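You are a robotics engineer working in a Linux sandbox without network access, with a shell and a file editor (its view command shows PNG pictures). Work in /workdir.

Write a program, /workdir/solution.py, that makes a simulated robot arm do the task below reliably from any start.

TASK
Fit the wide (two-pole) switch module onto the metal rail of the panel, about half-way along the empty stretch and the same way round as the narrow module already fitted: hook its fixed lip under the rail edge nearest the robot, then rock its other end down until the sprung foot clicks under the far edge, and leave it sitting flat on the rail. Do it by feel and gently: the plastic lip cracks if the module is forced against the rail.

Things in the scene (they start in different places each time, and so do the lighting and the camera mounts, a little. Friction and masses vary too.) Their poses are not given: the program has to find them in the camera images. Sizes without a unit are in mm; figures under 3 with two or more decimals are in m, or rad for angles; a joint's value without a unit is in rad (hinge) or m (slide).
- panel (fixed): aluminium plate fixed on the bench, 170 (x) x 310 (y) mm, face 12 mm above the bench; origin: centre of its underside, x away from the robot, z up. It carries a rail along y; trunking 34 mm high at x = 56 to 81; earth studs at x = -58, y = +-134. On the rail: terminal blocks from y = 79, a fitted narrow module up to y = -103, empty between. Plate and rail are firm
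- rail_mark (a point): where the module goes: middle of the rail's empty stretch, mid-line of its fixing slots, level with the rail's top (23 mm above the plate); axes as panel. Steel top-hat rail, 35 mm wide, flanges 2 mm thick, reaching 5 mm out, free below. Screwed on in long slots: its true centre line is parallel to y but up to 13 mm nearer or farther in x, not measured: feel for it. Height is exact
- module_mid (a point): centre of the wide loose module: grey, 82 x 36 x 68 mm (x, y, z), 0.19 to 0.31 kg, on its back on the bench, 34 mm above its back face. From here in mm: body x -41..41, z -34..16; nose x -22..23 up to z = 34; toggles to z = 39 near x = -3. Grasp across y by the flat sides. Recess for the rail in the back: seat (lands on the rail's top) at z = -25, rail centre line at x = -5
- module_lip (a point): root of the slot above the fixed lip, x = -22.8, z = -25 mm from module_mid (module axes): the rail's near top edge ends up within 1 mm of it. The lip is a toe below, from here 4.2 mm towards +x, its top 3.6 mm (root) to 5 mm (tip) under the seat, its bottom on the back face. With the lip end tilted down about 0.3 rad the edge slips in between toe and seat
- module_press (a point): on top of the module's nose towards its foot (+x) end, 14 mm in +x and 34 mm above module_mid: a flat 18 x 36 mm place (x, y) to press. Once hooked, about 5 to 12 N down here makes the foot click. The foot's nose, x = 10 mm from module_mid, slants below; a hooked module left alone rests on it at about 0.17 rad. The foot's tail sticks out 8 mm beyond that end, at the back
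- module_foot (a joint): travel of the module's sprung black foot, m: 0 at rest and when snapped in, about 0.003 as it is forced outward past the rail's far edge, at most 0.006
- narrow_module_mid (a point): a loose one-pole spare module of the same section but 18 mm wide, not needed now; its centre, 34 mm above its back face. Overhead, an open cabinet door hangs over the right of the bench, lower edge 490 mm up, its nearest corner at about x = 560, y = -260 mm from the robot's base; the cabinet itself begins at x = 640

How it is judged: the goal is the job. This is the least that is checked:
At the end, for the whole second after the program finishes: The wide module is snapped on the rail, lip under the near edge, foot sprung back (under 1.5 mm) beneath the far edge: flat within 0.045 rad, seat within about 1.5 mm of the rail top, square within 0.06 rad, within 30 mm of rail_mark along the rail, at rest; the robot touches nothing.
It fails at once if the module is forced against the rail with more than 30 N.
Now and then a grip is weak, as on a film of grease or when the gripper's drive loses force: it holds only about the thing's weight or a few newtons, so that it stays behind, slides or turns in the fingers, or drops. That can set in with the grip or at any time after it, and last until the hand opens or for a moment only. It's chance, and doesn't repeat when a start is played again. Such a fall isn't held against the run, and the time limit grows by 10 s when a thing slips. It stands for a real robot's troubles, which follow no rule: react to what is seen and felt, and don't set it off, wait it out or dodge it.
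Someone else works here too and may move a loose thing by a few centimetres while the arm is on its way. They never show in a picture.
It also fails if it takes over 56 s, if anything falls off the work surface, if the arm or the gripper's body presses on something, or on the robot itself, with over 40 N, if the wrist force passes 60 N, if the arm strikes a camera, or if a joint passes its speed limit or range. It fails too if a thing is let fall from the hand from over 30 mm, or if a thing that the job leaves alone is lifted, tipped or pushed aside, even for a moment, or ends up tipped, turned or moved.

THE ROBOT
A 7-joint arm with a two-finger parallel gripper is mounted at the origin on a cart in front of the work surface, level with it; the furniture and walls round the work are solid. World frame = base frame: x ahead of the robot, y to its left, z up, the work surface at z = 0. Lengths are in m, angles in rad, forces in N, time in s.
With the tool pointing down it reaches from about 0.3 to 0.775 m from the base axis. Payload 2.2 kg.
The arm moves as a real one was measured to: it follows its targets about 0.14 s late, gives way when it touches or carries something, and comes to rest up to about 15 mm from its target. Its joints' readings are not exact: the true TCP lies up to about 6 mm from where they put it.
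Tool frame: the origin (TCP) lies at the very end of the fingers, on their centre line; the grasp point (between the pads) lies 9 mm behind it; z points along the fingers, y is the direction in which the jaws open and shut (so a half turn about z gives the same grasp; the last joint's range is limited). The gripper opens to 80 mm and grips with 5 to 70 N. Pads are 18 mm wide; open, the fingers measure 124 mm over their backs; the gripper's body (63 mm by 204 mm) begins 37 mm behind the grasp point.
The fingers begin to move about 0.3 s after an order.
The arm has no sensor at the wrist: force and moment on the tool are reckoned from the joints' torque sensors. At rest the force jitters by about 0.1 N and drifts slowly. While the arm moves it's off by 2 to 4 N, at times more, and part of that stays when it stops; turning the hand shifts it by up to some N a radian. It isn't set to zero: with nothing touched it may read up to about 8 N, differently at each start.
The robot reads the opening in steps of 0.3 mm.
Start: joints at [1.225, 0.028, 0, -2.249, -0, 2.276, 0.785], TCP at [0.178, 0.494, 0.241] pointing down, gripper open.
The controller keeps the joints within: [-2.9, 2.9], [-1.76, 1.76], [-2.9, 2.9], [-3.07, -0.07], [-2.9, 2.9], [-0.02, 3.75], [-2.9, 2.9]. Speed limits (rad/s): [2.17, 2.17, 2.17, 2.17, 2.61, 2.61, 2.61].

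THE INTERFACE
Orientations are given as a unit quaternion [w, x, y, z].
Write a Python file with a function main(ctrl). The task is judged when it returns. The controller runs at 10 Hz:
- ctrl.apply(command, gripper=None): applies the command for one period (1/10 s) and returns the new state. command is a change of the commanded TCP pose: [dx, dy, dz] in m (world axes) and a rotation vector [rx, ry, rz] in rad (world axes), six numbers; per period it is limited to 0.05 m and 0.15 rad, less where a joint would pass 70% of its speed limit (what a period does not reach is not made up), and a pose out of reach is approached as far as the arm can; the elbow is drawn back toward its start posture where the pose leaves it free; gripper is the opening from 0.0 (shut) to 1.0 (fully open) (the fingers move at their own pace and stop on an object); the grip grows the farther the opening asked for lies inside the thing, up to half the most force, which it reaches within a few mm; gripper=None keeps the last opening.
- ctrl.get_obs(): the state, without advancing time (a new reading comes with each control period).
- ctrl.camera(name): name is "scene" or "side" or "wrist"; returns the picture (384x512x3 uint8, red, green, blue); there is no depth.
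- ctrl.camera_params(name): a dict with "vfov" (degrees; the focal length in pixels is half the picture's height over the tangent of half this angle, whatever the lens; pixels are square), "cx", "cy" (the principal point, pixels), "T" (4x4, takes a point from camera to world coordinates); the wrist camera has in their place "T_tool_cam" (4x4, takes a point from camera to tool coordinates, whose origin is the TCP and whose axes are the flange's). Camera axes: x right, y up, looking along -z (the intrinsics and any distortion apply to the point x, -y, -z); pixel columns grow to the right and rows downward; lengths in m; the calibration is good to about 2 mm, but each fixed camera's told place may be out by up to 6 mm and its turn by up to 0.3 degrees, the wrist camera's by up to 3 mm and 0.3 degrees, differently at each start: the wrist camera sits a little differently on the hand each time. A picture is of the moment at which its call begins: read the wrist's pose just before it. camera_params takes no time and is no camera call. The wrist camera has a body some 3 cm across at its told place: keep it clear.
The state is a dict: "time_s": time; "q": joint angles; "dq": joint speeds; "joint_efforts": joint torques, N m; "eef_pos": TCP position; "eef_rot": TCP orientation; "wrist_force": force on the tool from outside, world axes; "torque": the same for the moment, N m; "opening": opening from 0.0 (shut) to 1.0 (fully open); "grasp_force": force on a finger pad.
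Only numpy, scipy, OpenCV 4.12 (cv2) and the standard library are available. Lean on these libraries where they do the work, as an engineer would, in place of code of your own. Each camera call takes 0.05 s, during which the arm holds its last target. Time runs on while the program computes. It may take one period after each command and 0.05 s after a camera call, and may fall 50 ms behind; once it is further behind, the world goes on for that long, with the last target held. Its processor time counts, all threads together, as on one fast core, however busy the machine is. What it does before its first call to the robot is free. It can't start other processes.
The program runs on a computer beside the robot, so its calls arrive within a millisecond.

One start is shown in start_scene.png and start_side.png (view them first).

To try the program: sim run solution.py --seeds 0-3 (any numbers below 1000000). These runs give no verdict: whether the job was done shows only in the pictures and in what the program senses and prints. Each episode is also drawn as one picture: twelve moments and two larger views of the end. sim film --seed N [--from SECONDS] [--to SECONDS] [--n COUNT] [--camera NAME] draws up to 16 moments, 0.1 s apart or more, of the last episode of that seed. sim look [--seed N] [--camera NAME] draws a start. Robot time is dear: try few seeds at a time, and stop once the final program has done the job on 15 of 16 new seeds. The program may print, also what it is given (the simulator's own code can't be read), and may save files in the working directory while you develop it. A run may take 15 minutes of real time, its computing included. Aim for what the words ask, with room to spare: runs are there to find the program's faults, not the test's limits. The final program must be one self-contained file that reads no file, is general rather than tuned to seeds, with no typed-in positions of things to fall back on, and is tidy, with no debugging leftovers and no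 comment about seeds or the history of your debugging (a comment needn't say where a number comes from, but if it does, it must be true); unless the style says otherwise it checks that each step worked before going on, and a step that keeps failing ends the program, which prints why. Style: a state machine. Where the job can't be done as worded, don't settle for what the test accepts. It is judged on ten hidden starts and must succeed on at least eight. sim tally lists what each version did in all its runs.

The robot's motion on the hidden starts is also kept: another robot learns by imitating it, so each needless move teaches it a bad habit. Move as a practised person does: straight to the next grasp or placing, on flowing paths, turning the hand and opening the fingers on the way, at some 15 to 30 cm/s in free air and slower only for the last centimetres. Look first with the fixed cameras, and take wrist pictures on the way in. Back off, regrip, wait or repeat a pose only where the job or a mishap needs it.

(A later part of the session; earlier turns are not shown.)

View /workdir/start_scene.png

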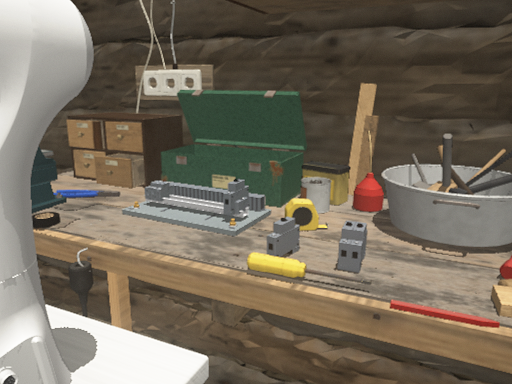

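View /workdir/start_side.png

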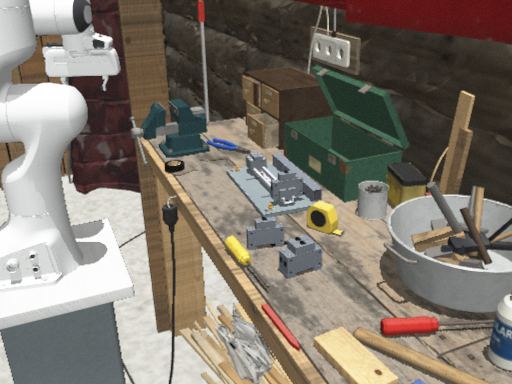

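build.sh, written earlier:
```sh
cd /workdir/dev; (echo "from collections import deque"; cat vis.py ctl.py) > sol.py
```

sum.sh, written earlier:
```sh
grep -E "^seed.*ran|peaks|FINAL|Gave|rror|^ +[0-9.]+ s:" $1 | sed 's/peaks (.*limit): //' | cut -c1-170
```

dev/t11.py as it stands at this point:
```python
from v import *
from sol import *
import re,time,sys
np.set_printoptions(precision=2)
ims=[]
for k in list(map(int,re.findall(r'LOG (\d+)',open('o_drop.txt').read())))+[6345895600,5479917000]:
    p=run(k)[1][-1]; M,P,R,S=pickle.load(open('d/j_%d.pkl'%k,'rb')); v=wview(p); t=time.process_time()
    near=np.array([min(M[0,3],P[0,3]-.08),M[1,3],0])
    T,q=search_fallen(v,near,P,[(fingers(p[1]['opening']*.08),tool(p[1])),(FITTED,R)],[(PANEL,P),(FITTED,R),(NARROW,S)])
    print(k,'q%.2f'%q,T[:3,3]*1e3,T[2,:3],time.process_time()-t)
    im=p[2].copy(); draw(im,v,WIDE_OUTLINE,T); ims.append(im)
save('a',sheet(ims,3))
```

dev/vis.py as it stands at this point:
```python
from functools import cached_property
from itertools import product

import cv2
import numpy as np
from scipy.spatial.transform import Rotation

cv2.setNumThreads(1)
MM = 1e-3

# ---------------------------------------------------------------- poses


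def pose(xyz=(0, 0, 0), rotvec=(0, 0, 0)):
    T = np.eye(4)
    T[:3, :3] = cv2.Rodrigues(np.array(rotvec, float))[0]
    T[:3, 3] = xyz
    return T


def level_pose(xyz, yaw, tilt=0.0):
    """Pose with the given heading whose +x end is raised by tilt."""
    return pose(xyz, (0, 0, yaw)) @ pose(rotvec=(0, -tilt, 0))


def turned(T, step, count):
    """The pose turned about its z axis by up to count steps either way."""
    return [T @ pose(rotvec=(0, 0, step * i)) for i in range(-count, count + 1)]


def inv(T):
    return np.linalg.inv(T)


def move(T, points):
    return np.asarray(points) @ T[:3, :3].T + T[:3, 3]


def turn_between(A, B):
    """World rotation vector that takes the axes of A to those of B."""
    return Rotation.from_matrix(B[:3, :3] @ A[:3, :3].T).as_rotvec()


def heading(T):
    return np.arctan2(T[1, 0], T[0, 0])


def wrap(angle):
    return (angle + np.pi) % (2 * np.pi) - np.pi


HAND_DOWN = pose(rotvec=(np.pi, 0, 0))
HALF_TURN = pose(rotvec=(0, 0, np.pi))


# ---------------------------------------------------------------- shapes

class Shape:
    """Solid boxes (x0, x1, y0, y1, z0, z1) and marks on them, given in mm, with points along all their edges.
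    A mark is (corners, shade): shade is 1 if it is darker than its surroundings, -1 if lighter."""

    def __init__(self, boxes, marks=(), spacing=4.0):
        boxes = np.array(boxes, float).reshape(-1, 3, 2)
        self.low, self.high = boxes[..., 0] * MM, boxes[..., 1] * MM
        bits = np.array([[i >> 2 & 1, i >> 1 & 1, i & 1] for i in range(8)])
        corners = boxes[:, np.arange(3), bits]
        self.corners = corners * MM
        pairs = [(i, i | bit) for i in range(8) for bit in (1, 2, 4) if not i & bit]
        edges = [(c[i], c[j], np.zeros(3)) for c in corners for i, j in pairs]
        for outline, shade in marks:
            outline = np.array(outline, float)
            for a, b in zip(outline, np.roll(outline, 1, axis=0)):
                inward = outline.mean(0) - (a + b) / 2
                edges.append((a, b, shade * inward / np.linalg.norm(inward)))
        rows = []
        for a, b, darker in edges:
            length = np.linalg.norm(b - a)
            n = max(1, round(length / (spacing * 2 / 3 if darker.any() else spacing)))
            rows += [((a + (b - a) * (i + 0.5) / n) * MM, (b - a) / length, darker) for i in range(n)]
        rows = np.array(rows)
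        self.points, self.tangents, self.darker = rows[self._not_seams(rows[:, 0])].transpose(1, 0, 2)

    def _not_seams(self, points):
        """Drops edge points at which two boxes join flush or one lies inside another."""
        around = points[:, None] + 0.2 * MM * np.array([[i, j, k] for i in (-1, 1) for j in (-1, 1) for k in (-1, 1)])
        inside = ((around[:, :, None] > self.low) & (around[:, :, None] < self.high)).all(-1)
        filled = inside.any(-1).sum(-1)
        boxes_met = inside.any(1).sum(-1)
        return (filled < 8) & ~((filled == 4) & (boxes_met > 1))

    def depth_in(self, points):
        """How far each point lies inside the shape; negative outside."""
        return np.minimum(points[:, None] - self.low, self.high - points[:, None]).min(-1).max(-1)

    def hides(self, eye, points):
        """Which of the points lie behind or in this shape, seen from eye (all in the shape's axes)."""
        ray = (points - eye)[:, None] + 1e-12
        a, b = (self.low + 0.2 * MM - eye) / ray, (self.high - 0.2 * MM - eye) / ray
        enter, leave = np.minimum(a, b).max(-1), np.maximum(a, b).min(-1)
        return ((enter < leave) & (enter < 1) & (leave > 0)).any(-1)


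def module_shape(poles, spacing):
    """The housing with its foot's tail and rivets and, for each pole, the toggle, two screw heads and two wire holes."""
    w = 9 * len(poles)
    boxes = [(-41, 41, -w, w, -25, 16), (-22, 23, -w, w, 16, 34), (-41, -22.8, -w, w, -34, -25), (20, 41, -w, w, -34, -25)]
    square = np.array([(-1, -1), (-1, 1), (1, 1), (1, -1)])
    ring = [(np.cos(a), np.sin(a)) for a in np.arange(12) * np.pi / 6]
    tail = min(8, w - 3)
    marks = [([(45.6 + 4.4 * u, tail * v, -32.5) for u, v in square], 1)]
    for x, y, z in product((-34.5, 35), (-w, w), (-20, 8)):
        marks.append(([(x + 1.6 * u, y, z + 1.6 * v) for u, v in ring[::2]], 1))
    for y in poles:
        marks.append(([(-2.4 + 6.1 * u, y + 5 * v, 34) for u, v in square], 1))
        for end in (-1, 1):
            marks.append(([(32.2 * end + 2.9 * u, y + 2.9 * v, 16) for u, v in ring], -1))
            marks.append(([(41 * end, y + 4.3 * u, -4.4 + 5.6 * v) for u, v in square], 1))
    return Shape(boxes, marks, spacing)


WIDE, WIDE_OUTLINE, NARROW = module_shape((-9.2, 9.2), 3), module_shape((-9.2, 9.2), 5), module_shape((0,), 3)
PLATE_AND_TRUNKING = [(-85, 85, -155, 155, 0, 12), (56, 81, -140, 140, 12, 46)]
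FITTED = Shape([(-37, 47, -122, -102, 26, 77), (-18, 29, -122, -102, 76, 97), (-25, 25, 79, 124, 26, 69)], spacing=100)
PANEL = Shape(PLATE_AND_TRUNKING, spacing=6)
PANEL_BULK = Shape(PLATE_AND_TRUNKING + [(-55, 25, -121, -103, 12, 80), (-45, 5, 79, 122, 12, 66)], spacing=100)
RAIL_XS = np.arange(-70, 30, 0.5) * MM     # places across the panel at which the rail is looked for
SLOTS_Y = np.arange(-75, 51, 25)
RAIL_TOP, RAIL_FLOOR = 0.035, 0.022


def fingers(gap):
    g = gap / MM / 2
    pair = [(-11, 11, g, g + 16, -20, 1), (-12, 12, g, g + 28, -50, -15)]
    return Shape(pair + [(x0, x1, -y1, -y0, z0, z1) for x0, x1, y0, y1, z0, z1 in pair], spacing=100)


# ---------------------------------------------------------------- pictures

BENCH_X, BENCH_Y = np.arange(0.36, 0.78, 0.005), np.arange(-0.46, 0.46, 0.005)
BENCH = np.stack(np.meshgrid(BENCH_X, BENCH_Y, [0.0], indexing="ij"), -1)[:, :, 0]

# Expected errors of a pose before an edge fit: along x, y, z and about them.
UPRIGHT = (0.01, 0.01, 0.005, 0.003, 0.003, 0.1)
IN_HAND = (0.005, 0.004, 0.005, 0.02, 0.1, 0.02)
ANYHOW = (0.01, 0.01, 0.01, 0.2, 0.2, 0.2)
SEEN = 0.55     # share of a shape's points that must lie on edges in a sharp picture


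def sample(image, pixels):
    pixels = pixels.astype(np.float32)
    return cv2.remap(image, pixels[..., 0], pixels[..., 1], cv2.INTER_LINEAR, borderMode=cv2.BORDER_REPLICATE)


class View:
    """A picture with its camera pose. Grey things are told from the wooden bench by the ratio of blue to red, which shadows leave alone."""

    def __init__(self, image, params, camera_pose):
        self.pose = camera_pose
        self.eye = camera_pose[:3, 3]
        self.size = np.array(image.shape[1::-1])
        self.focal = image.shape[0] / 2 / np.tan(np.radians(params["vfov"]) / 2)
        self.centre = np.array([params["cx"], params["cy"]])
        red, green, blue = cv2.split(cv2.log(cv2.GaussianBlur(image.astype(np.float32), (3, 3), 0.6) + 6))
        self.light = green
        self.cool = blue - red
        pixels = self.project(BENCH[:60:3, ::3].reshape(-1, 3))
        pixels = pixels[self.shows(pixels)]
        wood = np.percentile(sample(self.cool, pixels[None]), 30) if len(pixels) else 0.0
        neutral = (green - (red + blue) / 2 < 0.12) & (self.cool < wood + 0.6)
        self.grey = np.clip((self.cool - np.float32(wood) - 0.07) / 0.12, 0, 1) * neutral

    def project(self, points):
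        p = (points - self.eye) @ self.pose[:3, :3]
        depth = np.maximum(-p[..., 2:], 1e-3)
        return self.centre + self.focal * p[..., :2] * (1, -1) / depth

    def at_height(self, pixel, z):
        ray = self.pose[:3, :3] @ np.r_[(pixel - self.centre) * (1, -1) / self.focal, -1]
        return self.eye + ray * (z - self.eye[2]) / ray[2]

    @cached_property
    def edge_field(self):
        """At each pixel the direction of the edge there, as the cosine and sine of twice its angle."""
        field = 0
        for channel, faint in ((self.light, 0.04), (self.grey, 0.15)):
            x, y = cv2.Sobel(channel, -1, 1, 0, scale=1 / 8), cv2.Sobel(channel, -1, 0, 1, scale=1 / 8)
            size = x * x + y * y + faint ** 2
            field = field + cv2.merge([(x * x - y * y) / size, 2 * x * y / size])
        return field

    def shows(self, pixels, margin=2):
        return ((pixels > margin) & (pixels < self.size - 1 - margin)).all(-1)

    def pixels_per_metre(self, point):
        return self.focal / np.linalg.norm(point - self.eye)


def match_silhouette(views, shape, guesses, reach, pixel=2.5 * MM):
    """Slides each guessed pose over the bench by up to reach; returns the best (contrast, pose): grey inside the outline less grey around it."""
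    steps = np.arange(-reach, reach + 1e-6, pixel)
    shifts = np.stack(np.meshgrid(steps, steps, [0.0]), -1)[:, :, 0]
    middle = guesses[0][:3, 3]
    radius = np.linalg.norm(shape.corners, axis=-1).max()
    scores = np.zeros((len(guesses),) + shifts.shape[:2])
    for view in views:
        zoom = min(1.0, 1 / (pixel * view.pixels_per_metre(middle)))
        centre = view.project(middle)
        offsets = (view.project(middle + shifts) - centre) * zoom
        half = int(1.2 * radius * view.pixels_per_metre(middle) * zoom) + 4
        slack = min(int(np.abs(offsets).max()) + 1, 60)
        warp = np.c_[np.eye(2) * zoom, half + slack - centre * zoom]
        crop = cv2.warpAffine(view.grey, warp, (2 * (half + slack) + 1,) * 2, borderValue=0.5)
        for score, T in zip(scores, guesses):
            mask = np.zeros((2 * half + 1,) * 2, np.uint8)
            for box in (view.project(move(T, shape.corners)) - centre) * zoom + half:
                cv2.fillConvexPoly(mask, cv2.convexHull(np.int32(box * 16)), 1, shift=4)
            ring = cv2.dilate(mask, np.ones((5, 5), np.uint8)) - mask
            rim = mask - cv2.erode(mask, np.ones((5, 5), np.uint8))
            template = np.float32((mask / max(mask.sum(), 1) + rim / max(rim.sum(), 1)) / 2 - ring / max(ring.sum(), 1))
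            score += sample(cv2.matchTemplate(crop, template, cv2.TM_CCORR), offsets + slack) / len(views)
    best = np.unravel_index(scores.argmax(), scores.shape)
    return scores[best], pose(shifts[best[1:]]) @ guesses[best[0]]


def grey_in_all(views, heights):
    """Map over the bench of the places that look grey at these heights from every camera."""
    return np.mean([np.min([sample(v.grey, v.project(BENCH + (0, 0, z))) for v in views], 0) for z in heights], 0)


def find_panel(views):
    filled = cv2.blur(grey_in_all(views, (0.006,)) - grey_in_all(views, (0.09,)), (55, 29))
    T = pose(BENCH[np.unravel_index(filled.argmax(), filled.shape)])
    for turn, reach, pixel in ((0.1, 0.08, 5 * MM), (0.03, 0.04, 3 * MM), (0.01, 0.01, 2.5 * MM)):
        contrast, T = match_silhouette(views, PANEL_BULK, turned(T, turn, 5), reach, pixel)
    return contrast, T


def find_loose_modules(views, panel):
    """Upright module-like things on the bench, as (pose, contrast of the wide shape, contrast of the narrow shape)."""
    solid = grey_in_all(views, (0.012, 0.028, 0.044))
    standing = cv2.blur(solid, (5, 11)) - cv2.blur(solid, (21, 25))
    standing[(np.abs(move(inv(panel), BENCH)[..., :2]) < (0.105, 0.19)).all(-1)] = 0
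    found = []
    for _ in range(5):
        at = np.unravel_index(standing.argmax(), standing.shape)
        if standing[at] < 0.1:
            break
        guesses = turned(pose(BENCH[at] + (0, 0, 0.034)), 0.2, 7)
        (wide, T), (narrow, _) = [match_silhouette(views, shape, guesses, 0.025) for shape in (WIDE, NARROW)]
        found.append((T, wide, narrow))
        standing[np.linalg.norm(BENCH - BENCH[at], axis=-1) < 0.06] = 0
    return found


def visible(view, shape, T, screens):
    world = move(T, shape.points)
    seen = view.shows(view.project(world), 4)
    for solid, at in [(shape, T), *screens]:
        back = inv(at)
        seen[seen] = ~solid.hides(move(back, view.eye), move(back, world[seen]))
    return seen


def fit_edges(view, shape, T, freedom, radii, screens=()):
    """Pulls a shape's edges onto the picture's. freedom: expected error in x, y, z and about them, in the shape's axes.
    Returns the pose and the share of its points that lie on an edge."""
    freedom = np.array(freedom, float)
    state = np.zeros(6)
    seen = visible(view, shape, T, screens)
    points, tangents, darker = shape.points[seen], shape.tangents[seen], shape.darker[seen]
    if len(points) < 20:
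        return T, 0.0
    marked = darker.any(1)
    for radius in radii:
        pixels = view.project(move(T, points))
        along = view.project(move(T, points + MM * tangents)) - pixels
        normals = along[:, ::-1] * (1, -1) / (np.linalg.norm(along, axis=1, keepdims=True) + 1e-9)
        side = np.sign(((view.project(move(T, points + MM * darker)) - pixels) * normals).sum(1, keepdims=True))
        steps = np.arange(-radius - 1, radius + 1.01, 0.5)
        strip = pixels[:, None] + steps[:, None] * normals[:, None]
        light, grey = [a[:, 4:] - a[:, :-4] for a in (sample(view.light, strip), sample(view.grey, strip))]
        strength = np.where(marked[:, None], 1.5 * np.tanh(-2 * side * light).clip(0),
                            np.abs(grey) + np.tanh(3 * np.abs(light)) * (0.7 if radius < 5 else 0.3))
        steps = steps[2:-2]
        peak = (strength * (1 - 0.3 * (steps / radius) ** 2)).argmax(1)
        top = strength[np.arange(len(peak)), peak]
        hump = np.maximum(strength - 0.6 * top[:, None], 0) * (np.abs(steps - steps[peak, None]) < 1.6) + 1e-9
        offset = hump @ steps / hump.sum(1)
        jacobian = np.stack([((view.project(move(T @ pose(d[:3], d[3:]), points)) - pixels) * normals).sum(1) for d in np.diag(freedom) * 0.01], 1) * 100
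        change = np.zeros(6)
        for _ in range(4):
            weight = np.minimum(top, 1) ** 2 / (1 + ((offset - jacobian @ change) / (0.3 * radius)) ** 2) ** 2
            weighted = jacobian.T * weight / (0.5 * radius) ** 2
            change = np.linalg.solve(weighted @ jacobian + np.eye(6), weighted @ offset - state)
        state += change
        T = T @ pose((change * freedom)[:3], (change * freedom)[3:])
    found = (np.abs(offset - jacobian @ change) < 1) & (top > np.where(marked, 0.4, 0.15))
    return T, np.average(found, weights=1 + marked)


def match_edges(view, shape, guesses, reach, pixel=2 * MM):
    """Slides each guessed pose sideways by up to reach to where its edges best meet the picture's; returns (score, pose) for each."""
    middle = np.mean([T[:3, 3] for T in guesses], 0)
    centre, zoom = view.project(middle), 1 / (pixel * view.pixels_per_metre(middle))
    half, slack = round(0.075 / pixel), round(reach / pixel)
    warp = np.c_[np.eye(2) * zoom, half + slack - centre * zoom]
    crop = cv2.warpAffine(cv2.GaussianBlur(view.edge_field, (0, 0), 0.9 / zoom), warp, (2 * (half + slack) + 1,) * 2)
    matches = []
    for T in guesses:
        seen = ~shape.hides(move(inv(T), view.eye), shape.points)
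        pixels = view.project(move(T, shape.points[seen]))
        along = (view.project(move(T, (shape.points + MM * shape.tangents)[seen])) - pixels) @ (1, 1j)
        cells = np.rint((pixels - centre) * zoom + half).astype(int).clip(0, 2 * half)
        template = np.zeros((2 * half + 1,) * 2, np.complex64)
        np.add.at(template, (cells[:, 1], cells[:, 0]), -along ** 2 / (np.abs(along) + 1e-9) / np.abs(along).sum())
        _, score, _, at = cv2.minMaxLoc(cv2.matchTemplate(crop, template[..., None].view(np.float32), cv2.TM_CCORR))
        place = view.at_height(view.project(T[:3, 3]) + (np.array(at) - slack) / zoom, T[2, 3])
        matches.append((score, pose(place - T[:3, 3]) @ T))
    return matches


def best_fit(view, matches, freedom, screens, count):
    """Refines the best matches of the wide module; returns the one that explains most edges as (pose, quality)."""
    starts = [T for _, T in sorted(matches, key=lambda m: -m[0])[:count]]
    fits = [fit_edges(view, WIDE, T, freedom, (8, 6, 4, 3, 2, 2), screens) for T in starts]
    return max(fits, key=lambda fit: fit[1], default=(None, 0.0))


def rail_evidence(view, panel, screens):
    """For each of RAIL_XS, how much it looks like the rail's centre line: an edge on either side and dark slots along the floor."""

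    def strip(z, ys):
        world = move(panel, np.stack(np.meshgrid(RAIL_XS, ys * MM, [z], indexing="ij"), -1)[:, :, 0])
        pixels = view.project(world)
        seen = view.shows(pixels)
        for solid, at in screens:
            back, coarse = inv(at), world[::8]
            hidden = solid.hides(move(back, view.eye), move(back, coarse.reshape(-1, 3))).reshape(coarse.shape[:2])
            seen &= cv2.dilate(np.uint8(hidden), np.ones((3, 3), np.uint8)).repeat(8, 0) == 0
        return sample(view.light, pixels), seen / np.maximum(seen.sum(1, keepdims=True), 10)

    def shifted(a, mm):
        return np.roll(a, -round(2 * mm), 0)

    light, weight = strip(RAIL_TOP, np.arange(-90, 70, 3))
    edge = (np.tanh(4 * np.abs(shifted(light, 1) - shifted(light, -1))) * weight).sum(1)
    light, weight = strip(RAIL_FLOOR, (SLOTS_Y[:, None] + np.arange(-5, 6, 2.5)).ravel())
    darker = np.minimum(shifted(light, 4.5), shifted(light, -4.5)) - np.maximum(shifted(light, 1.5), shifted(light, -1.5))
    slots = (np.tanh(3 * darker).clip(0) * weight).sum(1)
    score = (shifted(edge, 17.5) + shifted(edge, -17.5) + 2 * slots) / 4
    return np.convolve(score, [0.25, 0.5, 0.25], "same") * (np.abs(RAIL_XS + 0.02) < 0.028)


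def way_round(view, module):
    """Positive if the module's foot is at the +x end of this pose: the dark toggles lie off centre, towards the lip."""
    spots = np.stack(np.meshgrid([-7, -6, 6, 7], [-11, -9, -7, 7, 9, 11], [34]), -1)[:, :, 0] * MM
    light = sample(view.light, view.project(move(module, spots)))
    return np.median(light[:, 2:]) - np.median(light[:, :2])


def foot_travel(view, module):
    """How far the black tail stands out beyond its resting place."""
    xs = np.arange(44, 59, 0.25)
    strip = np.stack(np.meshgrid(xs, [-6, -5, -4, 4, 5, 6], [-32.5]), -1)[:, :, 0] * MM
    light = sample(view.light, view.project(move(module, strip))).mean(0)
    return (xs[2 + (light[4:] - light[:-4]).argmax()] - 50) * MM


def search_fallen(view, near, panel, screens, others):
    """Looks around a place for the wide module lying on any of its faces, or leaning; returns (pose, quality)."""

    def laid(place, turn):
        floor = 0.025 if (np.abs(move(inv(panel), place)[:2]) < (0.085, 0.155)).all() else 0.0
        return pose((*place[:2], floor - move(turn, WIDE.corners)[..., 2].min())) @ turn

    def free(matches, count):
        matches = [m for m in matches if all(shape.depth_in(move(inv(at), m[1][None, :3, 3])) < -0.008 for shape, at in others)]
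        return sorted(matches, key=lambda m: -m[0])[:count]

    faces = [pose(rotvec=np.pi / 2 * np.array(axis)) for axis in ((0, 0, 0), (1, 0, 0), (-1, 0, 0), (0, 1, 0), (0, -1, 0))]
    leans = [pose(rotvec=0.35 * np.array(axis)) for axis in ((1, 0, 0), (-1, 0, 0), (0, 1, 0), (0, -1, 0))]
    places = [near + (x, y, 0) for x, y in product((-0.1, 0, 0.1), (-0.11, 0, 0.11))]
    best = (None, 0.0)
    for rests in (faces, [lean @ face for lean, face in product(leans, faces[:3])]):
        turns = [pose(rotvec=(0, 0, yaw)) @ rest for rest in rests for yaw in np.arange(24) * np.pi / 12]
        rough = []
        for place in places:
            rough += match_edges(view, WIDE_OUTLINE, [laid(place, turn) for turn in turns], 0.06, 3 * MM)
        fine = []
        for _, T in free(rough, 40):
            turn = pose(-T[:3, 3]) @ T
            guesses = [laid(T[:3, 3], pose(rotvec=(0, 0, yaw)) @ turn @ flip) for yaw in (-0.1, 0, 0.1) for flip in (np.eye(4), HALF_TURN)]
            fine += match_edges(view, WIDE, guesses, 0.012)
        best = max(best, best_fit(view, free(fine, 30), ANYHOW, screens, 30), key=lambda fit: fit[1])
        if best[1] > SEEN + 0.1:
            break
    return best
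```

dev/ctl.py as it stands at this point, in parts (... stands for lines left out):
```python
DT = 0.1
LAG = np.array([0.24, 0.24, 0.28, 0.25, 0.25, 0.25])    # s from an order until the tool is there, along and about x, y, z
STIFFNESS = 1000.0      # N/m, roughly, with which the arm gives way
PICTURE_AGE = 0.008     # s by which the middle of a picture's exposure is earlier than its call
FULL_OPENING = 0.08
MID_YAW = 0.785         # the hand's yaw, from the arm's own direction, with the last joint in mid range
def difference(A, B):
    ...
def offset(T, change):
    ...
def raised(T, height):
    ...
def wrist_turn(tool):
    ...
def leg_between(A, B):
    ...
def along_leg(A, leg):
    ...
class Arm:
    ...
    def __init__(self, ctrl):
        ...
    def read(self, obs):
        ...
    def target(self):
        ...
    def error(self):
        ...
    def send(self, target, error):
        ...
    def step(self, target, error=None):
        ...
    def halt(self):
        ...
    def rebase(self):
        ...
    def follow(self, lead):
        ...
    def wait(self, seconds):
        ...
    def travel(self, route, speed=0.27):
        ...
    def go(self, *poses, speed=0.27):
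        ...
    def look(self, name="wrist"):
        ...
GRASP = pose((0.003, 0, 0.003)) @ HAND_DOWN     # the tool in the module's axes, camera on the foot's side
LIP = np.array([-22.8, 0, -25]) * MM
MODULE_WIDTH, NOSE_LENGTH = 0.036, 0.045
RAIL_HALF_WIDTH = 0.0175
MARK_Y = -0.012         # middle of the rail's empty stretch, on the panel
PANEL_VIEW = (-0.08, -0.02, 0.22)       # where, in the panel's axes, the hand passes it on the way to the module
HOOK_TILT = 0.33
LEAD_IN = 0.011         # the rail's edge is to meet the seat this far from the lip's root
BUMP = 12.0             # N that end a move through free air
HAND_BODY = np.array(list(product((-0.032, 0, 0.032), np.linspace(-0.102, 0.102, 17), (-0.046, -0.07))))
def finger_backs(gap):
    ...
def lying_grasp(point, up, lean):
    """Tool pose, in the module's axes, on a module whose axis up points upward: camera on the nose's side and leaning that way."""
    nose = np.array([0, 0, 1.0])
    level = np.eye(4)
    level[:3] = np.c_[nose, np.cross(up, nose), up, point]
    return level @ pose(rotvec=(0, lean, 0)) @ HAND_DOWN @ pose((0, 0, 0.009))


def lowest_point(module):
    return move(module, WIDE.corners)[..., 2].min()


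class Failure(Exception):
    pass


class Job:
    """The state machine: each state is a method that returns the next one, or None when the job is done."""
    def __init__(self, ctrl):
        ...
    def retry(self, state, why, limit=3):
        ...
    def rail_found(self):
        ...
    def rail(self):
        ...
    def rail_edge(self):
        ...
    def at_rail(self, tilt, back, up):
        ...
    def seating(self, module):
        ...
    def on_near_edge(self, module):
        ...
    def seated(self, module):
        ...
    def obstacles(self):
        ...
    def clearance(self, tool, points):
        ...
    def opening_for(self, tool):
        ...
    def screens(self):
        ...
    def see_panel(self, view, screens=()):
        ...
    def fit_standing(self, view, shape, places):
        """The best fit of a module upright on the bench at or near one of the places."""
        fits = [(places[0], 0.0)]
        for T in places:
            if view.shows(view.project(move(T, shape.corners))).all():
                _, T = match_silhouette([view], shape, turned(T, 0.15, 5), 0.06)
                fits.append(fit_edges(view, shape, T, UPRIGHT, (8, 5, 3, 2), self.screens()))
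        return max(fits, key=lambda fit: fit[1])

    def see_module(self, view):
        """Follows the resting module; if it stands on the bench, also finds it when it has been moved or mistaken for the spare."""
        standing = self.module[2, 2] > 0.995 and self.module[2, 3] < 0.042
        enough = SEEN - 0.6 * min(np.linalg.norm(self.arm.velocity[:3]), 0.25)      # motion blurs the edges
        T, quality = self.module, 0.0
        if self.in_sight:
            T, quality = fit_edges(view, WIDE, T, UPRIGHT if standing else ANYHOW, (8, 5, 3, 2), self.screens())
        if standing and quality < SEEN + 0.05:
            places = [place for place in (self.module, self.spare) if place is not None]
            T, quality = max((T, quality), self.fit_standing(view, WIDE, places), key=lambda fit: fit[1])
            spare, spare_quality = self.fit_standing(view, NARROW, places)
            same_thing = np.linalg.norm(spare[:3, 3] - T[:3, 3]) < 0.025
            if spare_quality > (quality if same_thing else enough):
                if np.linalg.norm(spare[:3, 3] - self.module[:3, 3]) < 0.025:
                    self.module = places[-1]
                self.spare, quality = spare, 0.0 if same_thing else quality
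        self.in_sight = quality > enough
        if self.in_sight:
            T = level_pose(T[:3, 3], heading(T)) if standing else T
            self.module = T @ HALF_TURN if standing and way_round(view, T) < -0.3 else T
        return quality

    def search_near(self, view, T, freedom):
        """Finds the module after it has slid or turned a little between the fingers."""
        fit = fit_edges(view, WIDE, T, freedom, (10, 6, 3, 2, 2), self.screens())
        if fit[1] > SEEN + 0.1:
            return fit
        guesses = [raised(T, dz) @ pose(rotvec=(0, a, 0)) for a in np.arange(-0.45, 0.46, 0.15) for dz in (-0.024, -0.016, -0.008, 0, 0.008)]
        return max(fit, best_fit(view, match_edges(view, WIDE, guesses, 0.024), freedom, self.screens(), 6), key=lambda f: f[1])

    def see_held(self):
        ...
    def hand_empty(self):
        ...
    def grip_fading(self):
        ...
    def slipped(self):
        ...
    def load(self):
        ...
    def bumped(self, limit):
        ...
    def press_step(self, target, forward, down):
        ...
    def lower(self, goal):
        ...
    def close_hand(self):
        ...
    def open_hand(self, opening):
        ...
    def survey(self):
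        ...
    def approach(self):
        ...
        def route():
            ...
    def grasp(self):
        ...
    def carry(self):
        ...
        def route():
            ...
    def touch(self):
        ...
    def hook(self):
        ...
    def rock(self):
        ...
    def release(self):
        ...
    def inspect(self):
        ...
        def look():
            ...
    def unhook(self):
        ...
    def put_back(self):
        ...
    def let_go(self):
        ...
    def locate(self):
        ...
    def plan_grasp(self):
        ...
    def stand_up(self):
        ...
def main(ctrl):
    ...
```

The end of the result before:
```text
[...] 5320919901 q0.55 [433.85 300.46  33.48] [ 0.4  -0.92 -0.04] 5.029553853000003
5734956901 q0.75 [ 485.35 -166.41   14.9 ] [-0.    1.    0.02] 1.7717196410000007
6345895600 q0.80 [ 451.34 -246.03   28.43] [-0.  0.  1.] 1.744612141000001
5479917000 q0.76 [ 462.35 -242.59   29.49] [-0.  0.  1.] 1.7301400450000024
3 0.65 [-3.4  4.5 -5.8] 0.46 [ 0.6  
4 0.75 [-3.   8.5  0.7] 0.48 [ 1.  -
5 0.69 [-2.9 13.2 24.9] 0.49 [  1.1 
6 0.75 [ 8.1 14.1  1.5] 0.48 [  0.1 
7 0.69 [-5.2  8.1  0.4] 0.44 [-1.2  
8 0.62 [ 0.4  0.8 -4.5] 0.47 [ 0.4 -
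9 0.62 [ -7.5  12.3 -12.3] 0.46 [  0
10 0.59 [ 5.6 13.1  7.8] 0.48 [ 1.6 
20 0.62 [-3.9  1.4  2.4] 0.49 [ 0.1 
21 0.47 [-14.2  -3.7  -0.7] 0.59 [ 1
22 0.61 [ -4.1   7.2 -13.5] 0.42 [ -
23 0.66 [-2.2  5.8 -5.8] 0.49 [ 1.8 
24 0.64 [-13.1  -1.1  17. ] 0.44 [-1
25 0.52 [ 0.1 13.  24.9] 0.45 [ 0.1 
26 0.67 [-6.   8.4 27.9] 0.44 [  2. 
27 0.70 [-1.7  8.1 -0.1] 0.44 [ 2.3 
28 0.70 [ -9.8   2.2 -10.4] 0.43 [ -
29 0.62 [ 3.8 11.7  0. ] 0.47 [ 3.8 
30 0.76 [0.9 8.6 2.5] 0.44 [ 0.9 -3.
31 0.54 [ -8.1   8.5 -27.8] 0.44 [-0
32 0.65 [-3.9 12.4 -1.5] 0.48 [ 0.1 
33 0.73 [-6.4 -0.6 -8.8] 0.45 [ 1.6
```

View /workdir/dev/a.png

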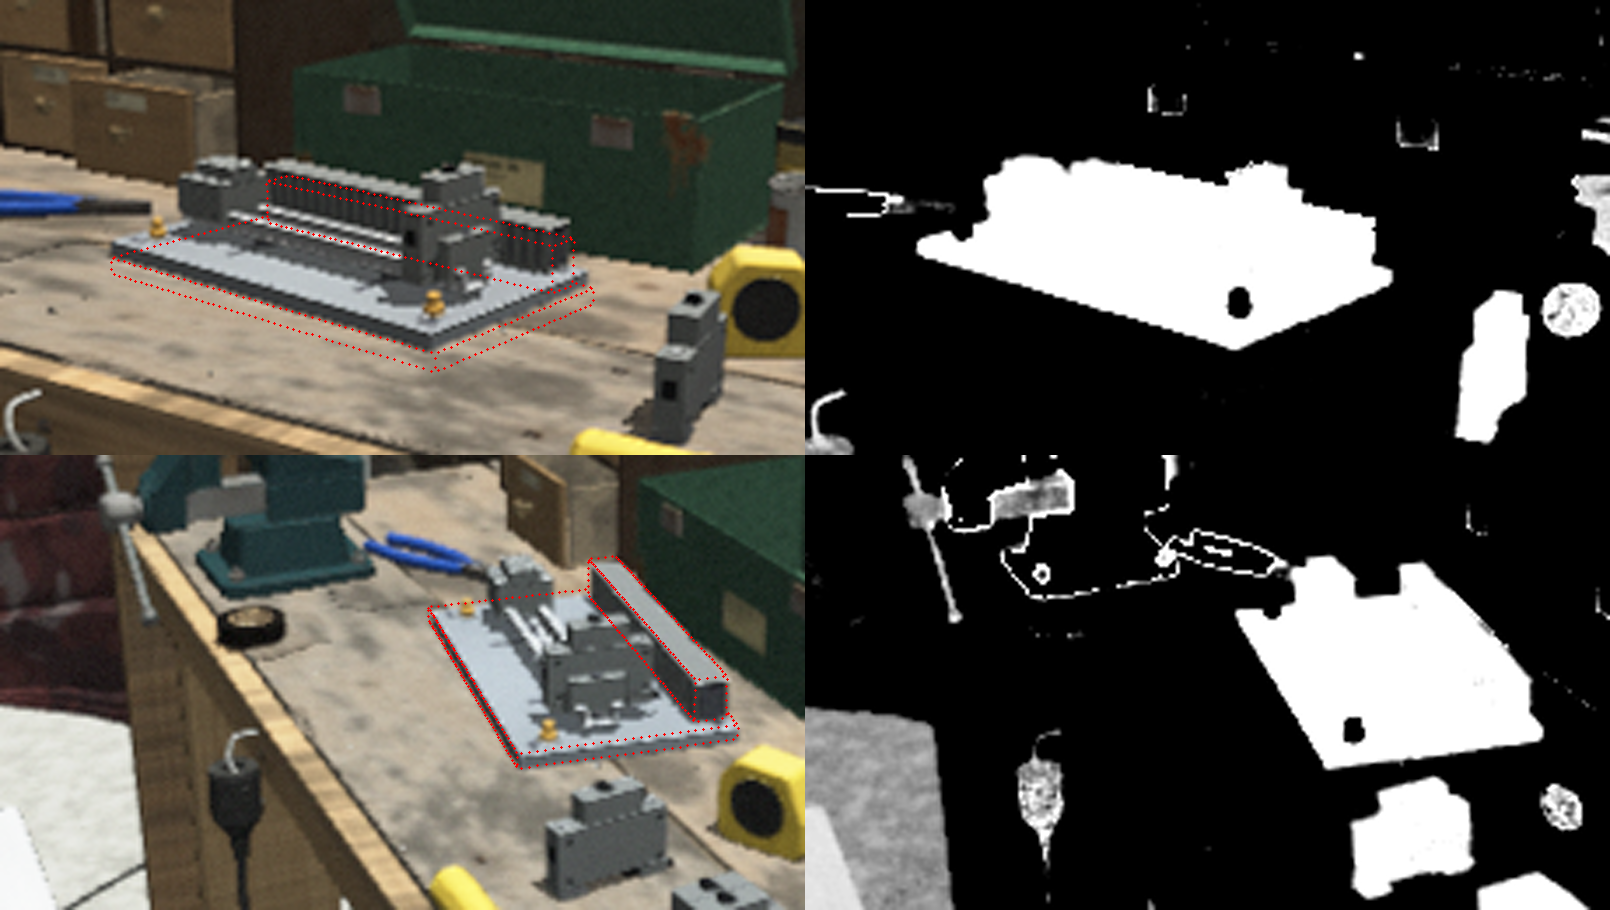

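```bash
cd /workdir/dev; sed -i 's/im=p\[2\].copy(); draw(im,v,WIDE_OUTLINE,T); ims.append(im)/c=np.int32(np.clip(v.project(T[:3,3]),(80,80),(430,300)))-80; im=big(p[2][c[1]:c[1]+160,c[0]:c[0]+160],3); draw(im,v,WIDE,T,3,org=c); ims.append(im)/; s/sheet(ims,3)/sheet(ims,4)/' t11.py; OMP_NUM_THREADS=1 python3 t11.py >/dev/null
```

View /workdir/dev/a.png

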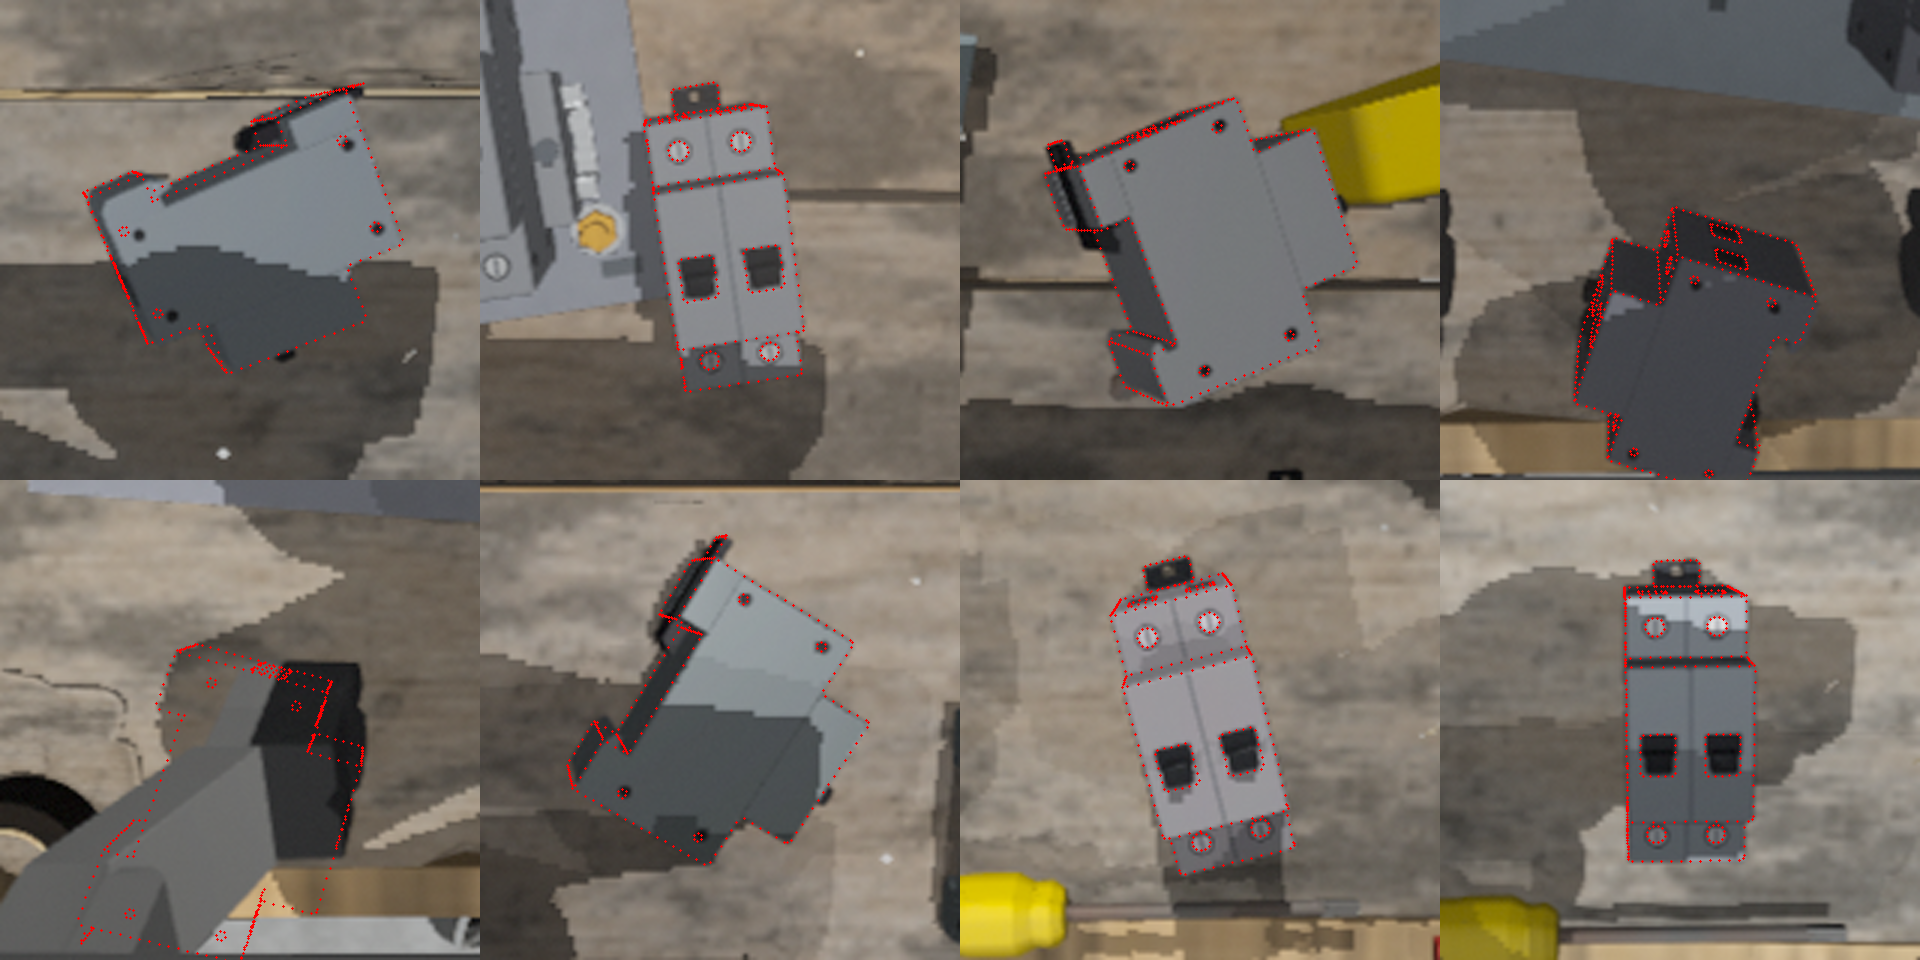

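```bash
cd /workdir/dev; python3 - <<'E'
s=open('vis.py').read()
s=s.replace("(20, 41, -w, w, -34, -25)]","(20, 41, -w, w, -34, -25),\n             (-22.8, -18.6, -w, w, -34, -29.5)]")
s=s.replace('''    seen = view.shows(view.project(world), 4)
''','''    rays = (world - view.eye) @ T[:3, :3]
    rays /= np.linalg.norm(rays, axis=1, keepdims=True)
    end_on = np.abs((rays * shape.tangents).sum(1)) > 0.96
    edge_on = shape.darker.any(1) & (np.abs((rays * np.cross(shape.tangents, shape.darker)).sum(1)) < 0.2)
    seen = view.shows(view.project(world), 4) & ~end_on & ~edge_on
''')
s=s.replace('''def visible(view, shape, T, screens):
''','''def visible(view, shape, T, screens):
    """Which of the shape's edge points the picture shows: not hidden by itself or the screens, nor too foreshortened."""
''')
s=s.replace('''def match_edges(''','''def fit_resting(view, shape, T, screens):
    """Edge fit of a module at rest. One that lies flat on the bench is kept flat."""
    axis = np.abs(T[2, :3]).argmax()
    up = np.eye(3)[axis] * np.sign(T[2, axis])
    if T[2, :3] @ up < 0.985 or lowest_point(T) > 0.007:
        return fit_edges(view, shape, T, ANYHOW, (8, 6, 4, 3, 2, 2), screens)
    flat = T @ pose(rotvec=np.cross(up, T[2, :3]))
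    along_up = up != 0
    return fit_edges(view, shape, flat, np.r_[np.where(along_up, 0.004, 0.01), np.where(along_up, 0.1, 0.001)], (8, 6, 4, 3, 2, 2), screens)


def match_edges(''')
a=s.index("def best_fit"); b=s.index("def rail_evidence")
s=s[:a]+'''def best_of(matches, count):
    return [T for _, T in sorted(matches, key=lambda match: -match[0])[:count]]


def best_fit(fits):
    return max(fits, key=lambda fit: fit[1])


'''+s[b:]
s=s.replace('''    def free(matches, count):
        matches = [m for m in matches if all(shape.depth_in(move(inv(at), m[1][None, :3, 3])) < -0.008 for shape, at in others)]
        return sorted(matches, key=lambda m: -m[0])[:count]
''','''    def possible(T):
        in_the_open = visible(view, WIDE_OUTLINE, T, screens).sum() > 0.75 * visible(view, WIDE_OUTLINE, T, []).sum()
        apart = all(shape.depth_in(move(inv(at), T[None, :3, 3])) < -0.008 for shape, at in others)
        return apart and in_the_open and view.shows(view.project(T[:3, 3]), 25)
''')
s=s.replace("for _, T in free(rough, 40):","for T in islice(filter(possible, best_of(rough, 400)), 40):")
s=s.replace("best = max(best, best_fit(view, free(fine, 30), ANYHOW, screens, 30), key=lambda fit: fit[1])","fits = [fit_resting(view, WIDE, T, screens) for T in best_of(fine, 40)]\n        best = best_fit([best] + [fit for fit in fits if possible(fit[0])])")
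s=s.replace("if best[1] > SEEN + 0.1:","if best[1] > SEEN + 0.05:")
s=s.replace("import product","import islice, product")
s=s.replace("UPRIGHT = (0.01, 0.01, 0.005, 0.003, 0.003, 0.1)\n","")
s=s.replace('''def fingers(gap)''','''def lowest_point(module):
    return move(module, WIDE.corners)[..., 2].min()


def fingers(gap)''')
open('vis.py','w').write(s)
s=open('ctl.py').read()
s=s.replace('''def lowest_point(module):
    return move(module, WIDE.corners)[..., 2].min()


''','')
s=s.replace("fits.append(fit_edges(view, shape, T, UPRIGHT, (8, 5, 3, 2), self.screens()))","fits.append(fit_resting(view, shape, T, self.screens()))")
s=s.replace("return max(fits, key=lambda fit: fit[1])","return best_fit(fits)")
s=s.replace("fit_edges(view, WIDE, T, UPRIGHT if standing else ANYHOW, (8, 5, 3, 2), self.screens())","fit_resting(view, WIDE, T, self.screens())")
s=s.replace("max((T, quality), self.fit_standing(view, WIDE, places), key=lambda fit: fit[1])","best_fit([(T, quality), self.fit_standing(view, WIDE, places)])")
s=s.replace("            T = level_pose(T[:3, 3], heading(T)) if standing else T\n","")
s=s.replace("        return max(fit, best_fit(view, match_edges(view, WIDE, guesses, 0.024), freedom, self.screens(), 6), key=lambda f: f[1])",
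"        starts = best_of(match_edges(view, WIDE, guesses, 0.024), 6)\n        return best_fit([fit] + [fit_edges(view, WIDE, start, freedom, (8, 6, 4, 3, 2, 2), self.screens()) for start in starts])")
open('ctl.py','w').write(s)
E
sh build.sh; OMP_NUM_THREADS=1 python3 t11.py; cd ..; sim run dev/run.py --seeds 21,26,29,30,32 > dev/o3.txt; sh dev/sum.sh dev/o3.txt; grep -E "module q|panel q|grasp \[" dev/o3.txt | cut -c1-120
```

```text
8059717501 q0.76 [ 512.65 -230.86   14.48] [-0.  1.  0.] 1.800752262
6240605001 q0.82 [552.14  51.04  30.79] [-0.  0.  1.] 1.8140669480000002
7485087501 q0.70 [576.08 -77.06  10.82] [-0.  1.  0.] 1.8916440969999995
6521792601 q0.62 [421.99 143.96  10.98] [ 0.  1. -0.] 1.8638394569999992
5320919901 q0.27 [559.98 185.87  37.68] [-0.05 -0.99  0.13] 5.606551146
5734956901 q0.88 [ 485.42 -166.25   15.04] [-0.  1.  0.] 1.8815243630000005
6345895600 q0.88 [ 451.78 -246.04   29.71] [-0.  0.  1.] 1.865489147
5479917000 q0.83 [ 462.78 -242.55   30.57] [-0.  0.  1.] 1.9097996750000021
seed 21: ran (15.32 s, 0.27 s of it while the program computed)
  {'wrist_N': 6.92, 'joint_speed': 0.44}
    14.0 s: the module is on the rail
    14.0 FINAL [0.4 0.3 3.3] tilt 0.010 skew 0.002
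seed 26: ran (14.46 s, 0.31 s of it while the program computed)
  {'wrist_N': 7.31, 'joint_speed': 0.32}
    13.1 s: the module is on the rail
    13.1 FINAL [1.4 1.5 0.8] tilt -0.000 skew 0.007
seed 29: ran (14.22 s, 0.27 s of it while the program computed)
  {'wrist_N': 10.64, 'joint_speed': 0.49}
    12.9 s: the module is on the rail
    12.9 FINAL [ 1.3  1.2 -0.1] tilt 0.002 skew 0.001
seed 30: ran (15.23 s, 0.33 s of it while the program computed)
  {'wrist_N': 9.08, 'joint_speed': 0.42}
    13.9 s: the module is on the rail
    13.9 FINAL [ 1.4 -0.3  1.3] tilt 0.006 skew 0.005
seed 32: ran (15.17 s, 0.38 s of it while the program computed)
  {'wrist_N': 9.63, 'joint_speed': 0.46}
    13.8 s: the module is on the rail
    13.8 FINAL [1.  0.7 1.8] tilt 0.002 skew 0.002
    2.3 panel q0.98 [565.8 190.7  34.1]
    2.5 panel q0.99 [566.8 190.   34. ]
    3.6 module q0.77 [ 484.2 -272.8   29.8] 0.10 err [   5.7 -153.7 -146.6  -17.8   10.3  -56.1] open 62
    3.8 module q0.76 [ 483.4 -272.    29.6] 0.10 err [   9.4  -93.7 -133.5  -15.2    9.5  -49.8] open 62
    4.1 module q0.84 [ 482.3 -270.5   29.9] 0.11 err [   3.   -31.1 -116.    -4.2    4.8  -11.8] open 62
    4.3 module q0.79 [ 482.1 -270.5   31.5] 0.11 err [ -0.2   1.7 -78.    1.   -4.1   1.4] open 62
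    4.6 module q0.81 [ 482.2 -271.1   32.6] 0.10 err [ -1.6  -1.6 -32.6   1.9  -9.2  -9.4] open 62
    5.5 grasp [ -2.4   0.4   1.8 -11.  -12.9   0.5]
    7.8 panel q0.96 [565.  186.9  32.5]
    8.0 panel q0.94 [565.2 187.   33.2]
    8.3 panel q0.93 [565.8 188.   34.1]
    2.3 panel q0.86 [559.  143.9  35.5]
    2.5 panel q0.94 [558.6 143.8  33.2]
    2.8 panel q0.93 [558.5 142.3  33.6]
    3.0 module q0.51 [ 457.2 -149.7   28.4] -0.11 err [ -37.2 -168.  -155.9   15.3  -10.2 -279.4] open 62
    3.3 module q0.45 [ 456.6 -148.8   28. ] -0.11 err [ -19.  -101.5 -136.8    5.9  -11.  -190.1] open 62
    3.5 module q0.56 [ 457.9 -145.3   29.4] -0.11 err [  -1.5  -38.  -125.2  -17.4    7.5  -75. ] open 62
    3.8 module q0.77 [ 458.  -142.    28.6] -0.10 err [  6.8   0.8 -94.3 -19.9  15.9   7.7] open 62
    4.1 module q0.64 [ 457.9 -141.9   29.8] -0.10 err [  5.8  -0.7 -44.   -2.4   0.8   4.2] open 62
    4.3 module q0.70 [ 457.7 -142.    31.3] -0.10 err [  1.3  -0.5  -8.7   5.8 -10.9  -2.6] open 62
    5.2 grasp [-1.8 -0.1 -2.1 -9.2 -7.8  1.6]
    6.7 panel q0.62 [558.5 142.3  33.6]
    6.9 panel q0.84 [557.9 144.9  31.7]
    7.2 panel q0.94 [558.  145.4  31.9]
    2.3 panel q0.81 [523.4 179.1  34.5]
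    2.5 panel q0.97 [522.4 176.8  34. ]
    2.8 panel q0.89 [521.1 176.2  33.4]
    3.2 module q0.47 [ 433.1 -144.5   27.9] 0.08 err [ -22.1 -109.5 -142.1   -6.3   -4.4   45.1] open 62
    3.5 module q0.64 [ 432.5 -142.1   27.8] 0.07 err [  -7.4  -52.6 -132.4  -11.1    6.    39.2] open 62
    3.7 module q0.73 [ 432.2 -141.    27.7] 0.09 err [   1.8  -13.2 -108.4  -25.5   20.2   36.4] open 62
    4.0 module q0.71 [ 432.2 -139.6   28.7] 0.07 err [  7.4   2.6 -58.2  -6.2   6.8  -2.8] open 62
    4.2 module q0.65 [ 432.3 -140.    33.3] 0.07 err [  3.1  -2.9 -12.7   6.7 -10.  -12.2] open 62
    5.1 grasp [-2.   0.6 -2.3 -8.3 -1.3  3.1]
    6.8 panel q0.79 [520.6 178.5  32.5]
    7.1 panel q0.95 [521.1 178.3  32.7]
    7.3 panel q0.83 [521.4 178.9  31.4]
    2.3 panel q0.78 [548.9 165.9  33.3]
    2.5 panel q0.93 [548.6 165.2  31.3]
    2.8 panel q0.85 [548.  162.9  30.8]
    3.6 module q0.55 [ 476.6 -267.9   27.4] 0.08 err [  -1.  -124.3 -145.   -17.9   13.4 -126.9] open 62
    3.9 module q0.47 [ 476.2 -267.1   28.1] 0.08 err [  -0.1  -66.2 -128.4  -10.6    8.7  -96. ] open 62
    4.2 module q0.77 [ 475.3 -264.2   28.8] 0.09 err [ -2.6 -10.8 -97.   -0.3  -1.8 -27.7] open 62
    4.4 module q0.74 [ 474.9 -263.8   29.4] 0.09 err [ -0.5   2.5 -55.6  -0.5  -2.8   1.8] open 62
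    4.7 module q0.72 [ 474.7 -263.9   29.6] 0.09 err [ -0.5   0.3 -19.5   2.2  -8.6  -0.6] open 62
    5.5 grasp [-2.2  0.5 -0.  -6.5 -8.9  4.4]
    7.5 panel q0.92 [547.5 164.7  30.9]
    7.8 panel q0.89 [547.4 166.3  30.5]
    8.0 panel q0.91 [547.6 166.2  30.4]
    2.3 panel q0.71 [557.7 191.3  35. ]
    2.5 panel q0.85 [543.8 182.   34.9]
    3.4 module q0.48 [ 463.2 -248.2   30.7] 0.02 err [  -6.7 -172.1 -147.3  -12.7    3.6  -25. ] open 62
    3.6 module q0.44 [ 463.  -248.4   30.2] 0.03 err [   1.3 -117.1 -139.2  -21.7   13.3   -9.5] open 62
    3.9 module q0.51 [ 462.5 -246.6   30. ] 0.03 err [   3.2  -46.2 -119.5  -12.1    7.7   -0.2] open 62
    4.2 module q0.73 [ 462.2 -242.7   29.5] 0.02 err [  1.1   1.2 -88.4  -1.9   0.8  -1.3] open 62
    4.5 module q0.69 [ 461.7 -242.4   29.5] 0.02 err [ -0.7   2.3 -46.2  -0.6  -3.7 -11.1] open 62
    4.7 module q0.77 [ 461.8 -242.6   31.5] 0.02 err [ -0.1  -0.3 -12.    2.3  -9.1  -5.5] open 62
    5.6 grasp [ -1.8   0.1  -1.8  -8.7 -11.7   2.6]
    7.6 panel q0.89 [542.5 183.5  33.8]
    7.8 panel q0.87 [542.5 184.6  33.1]
    8.1 panel q0.98 [542.3 184.5  32.7]
```

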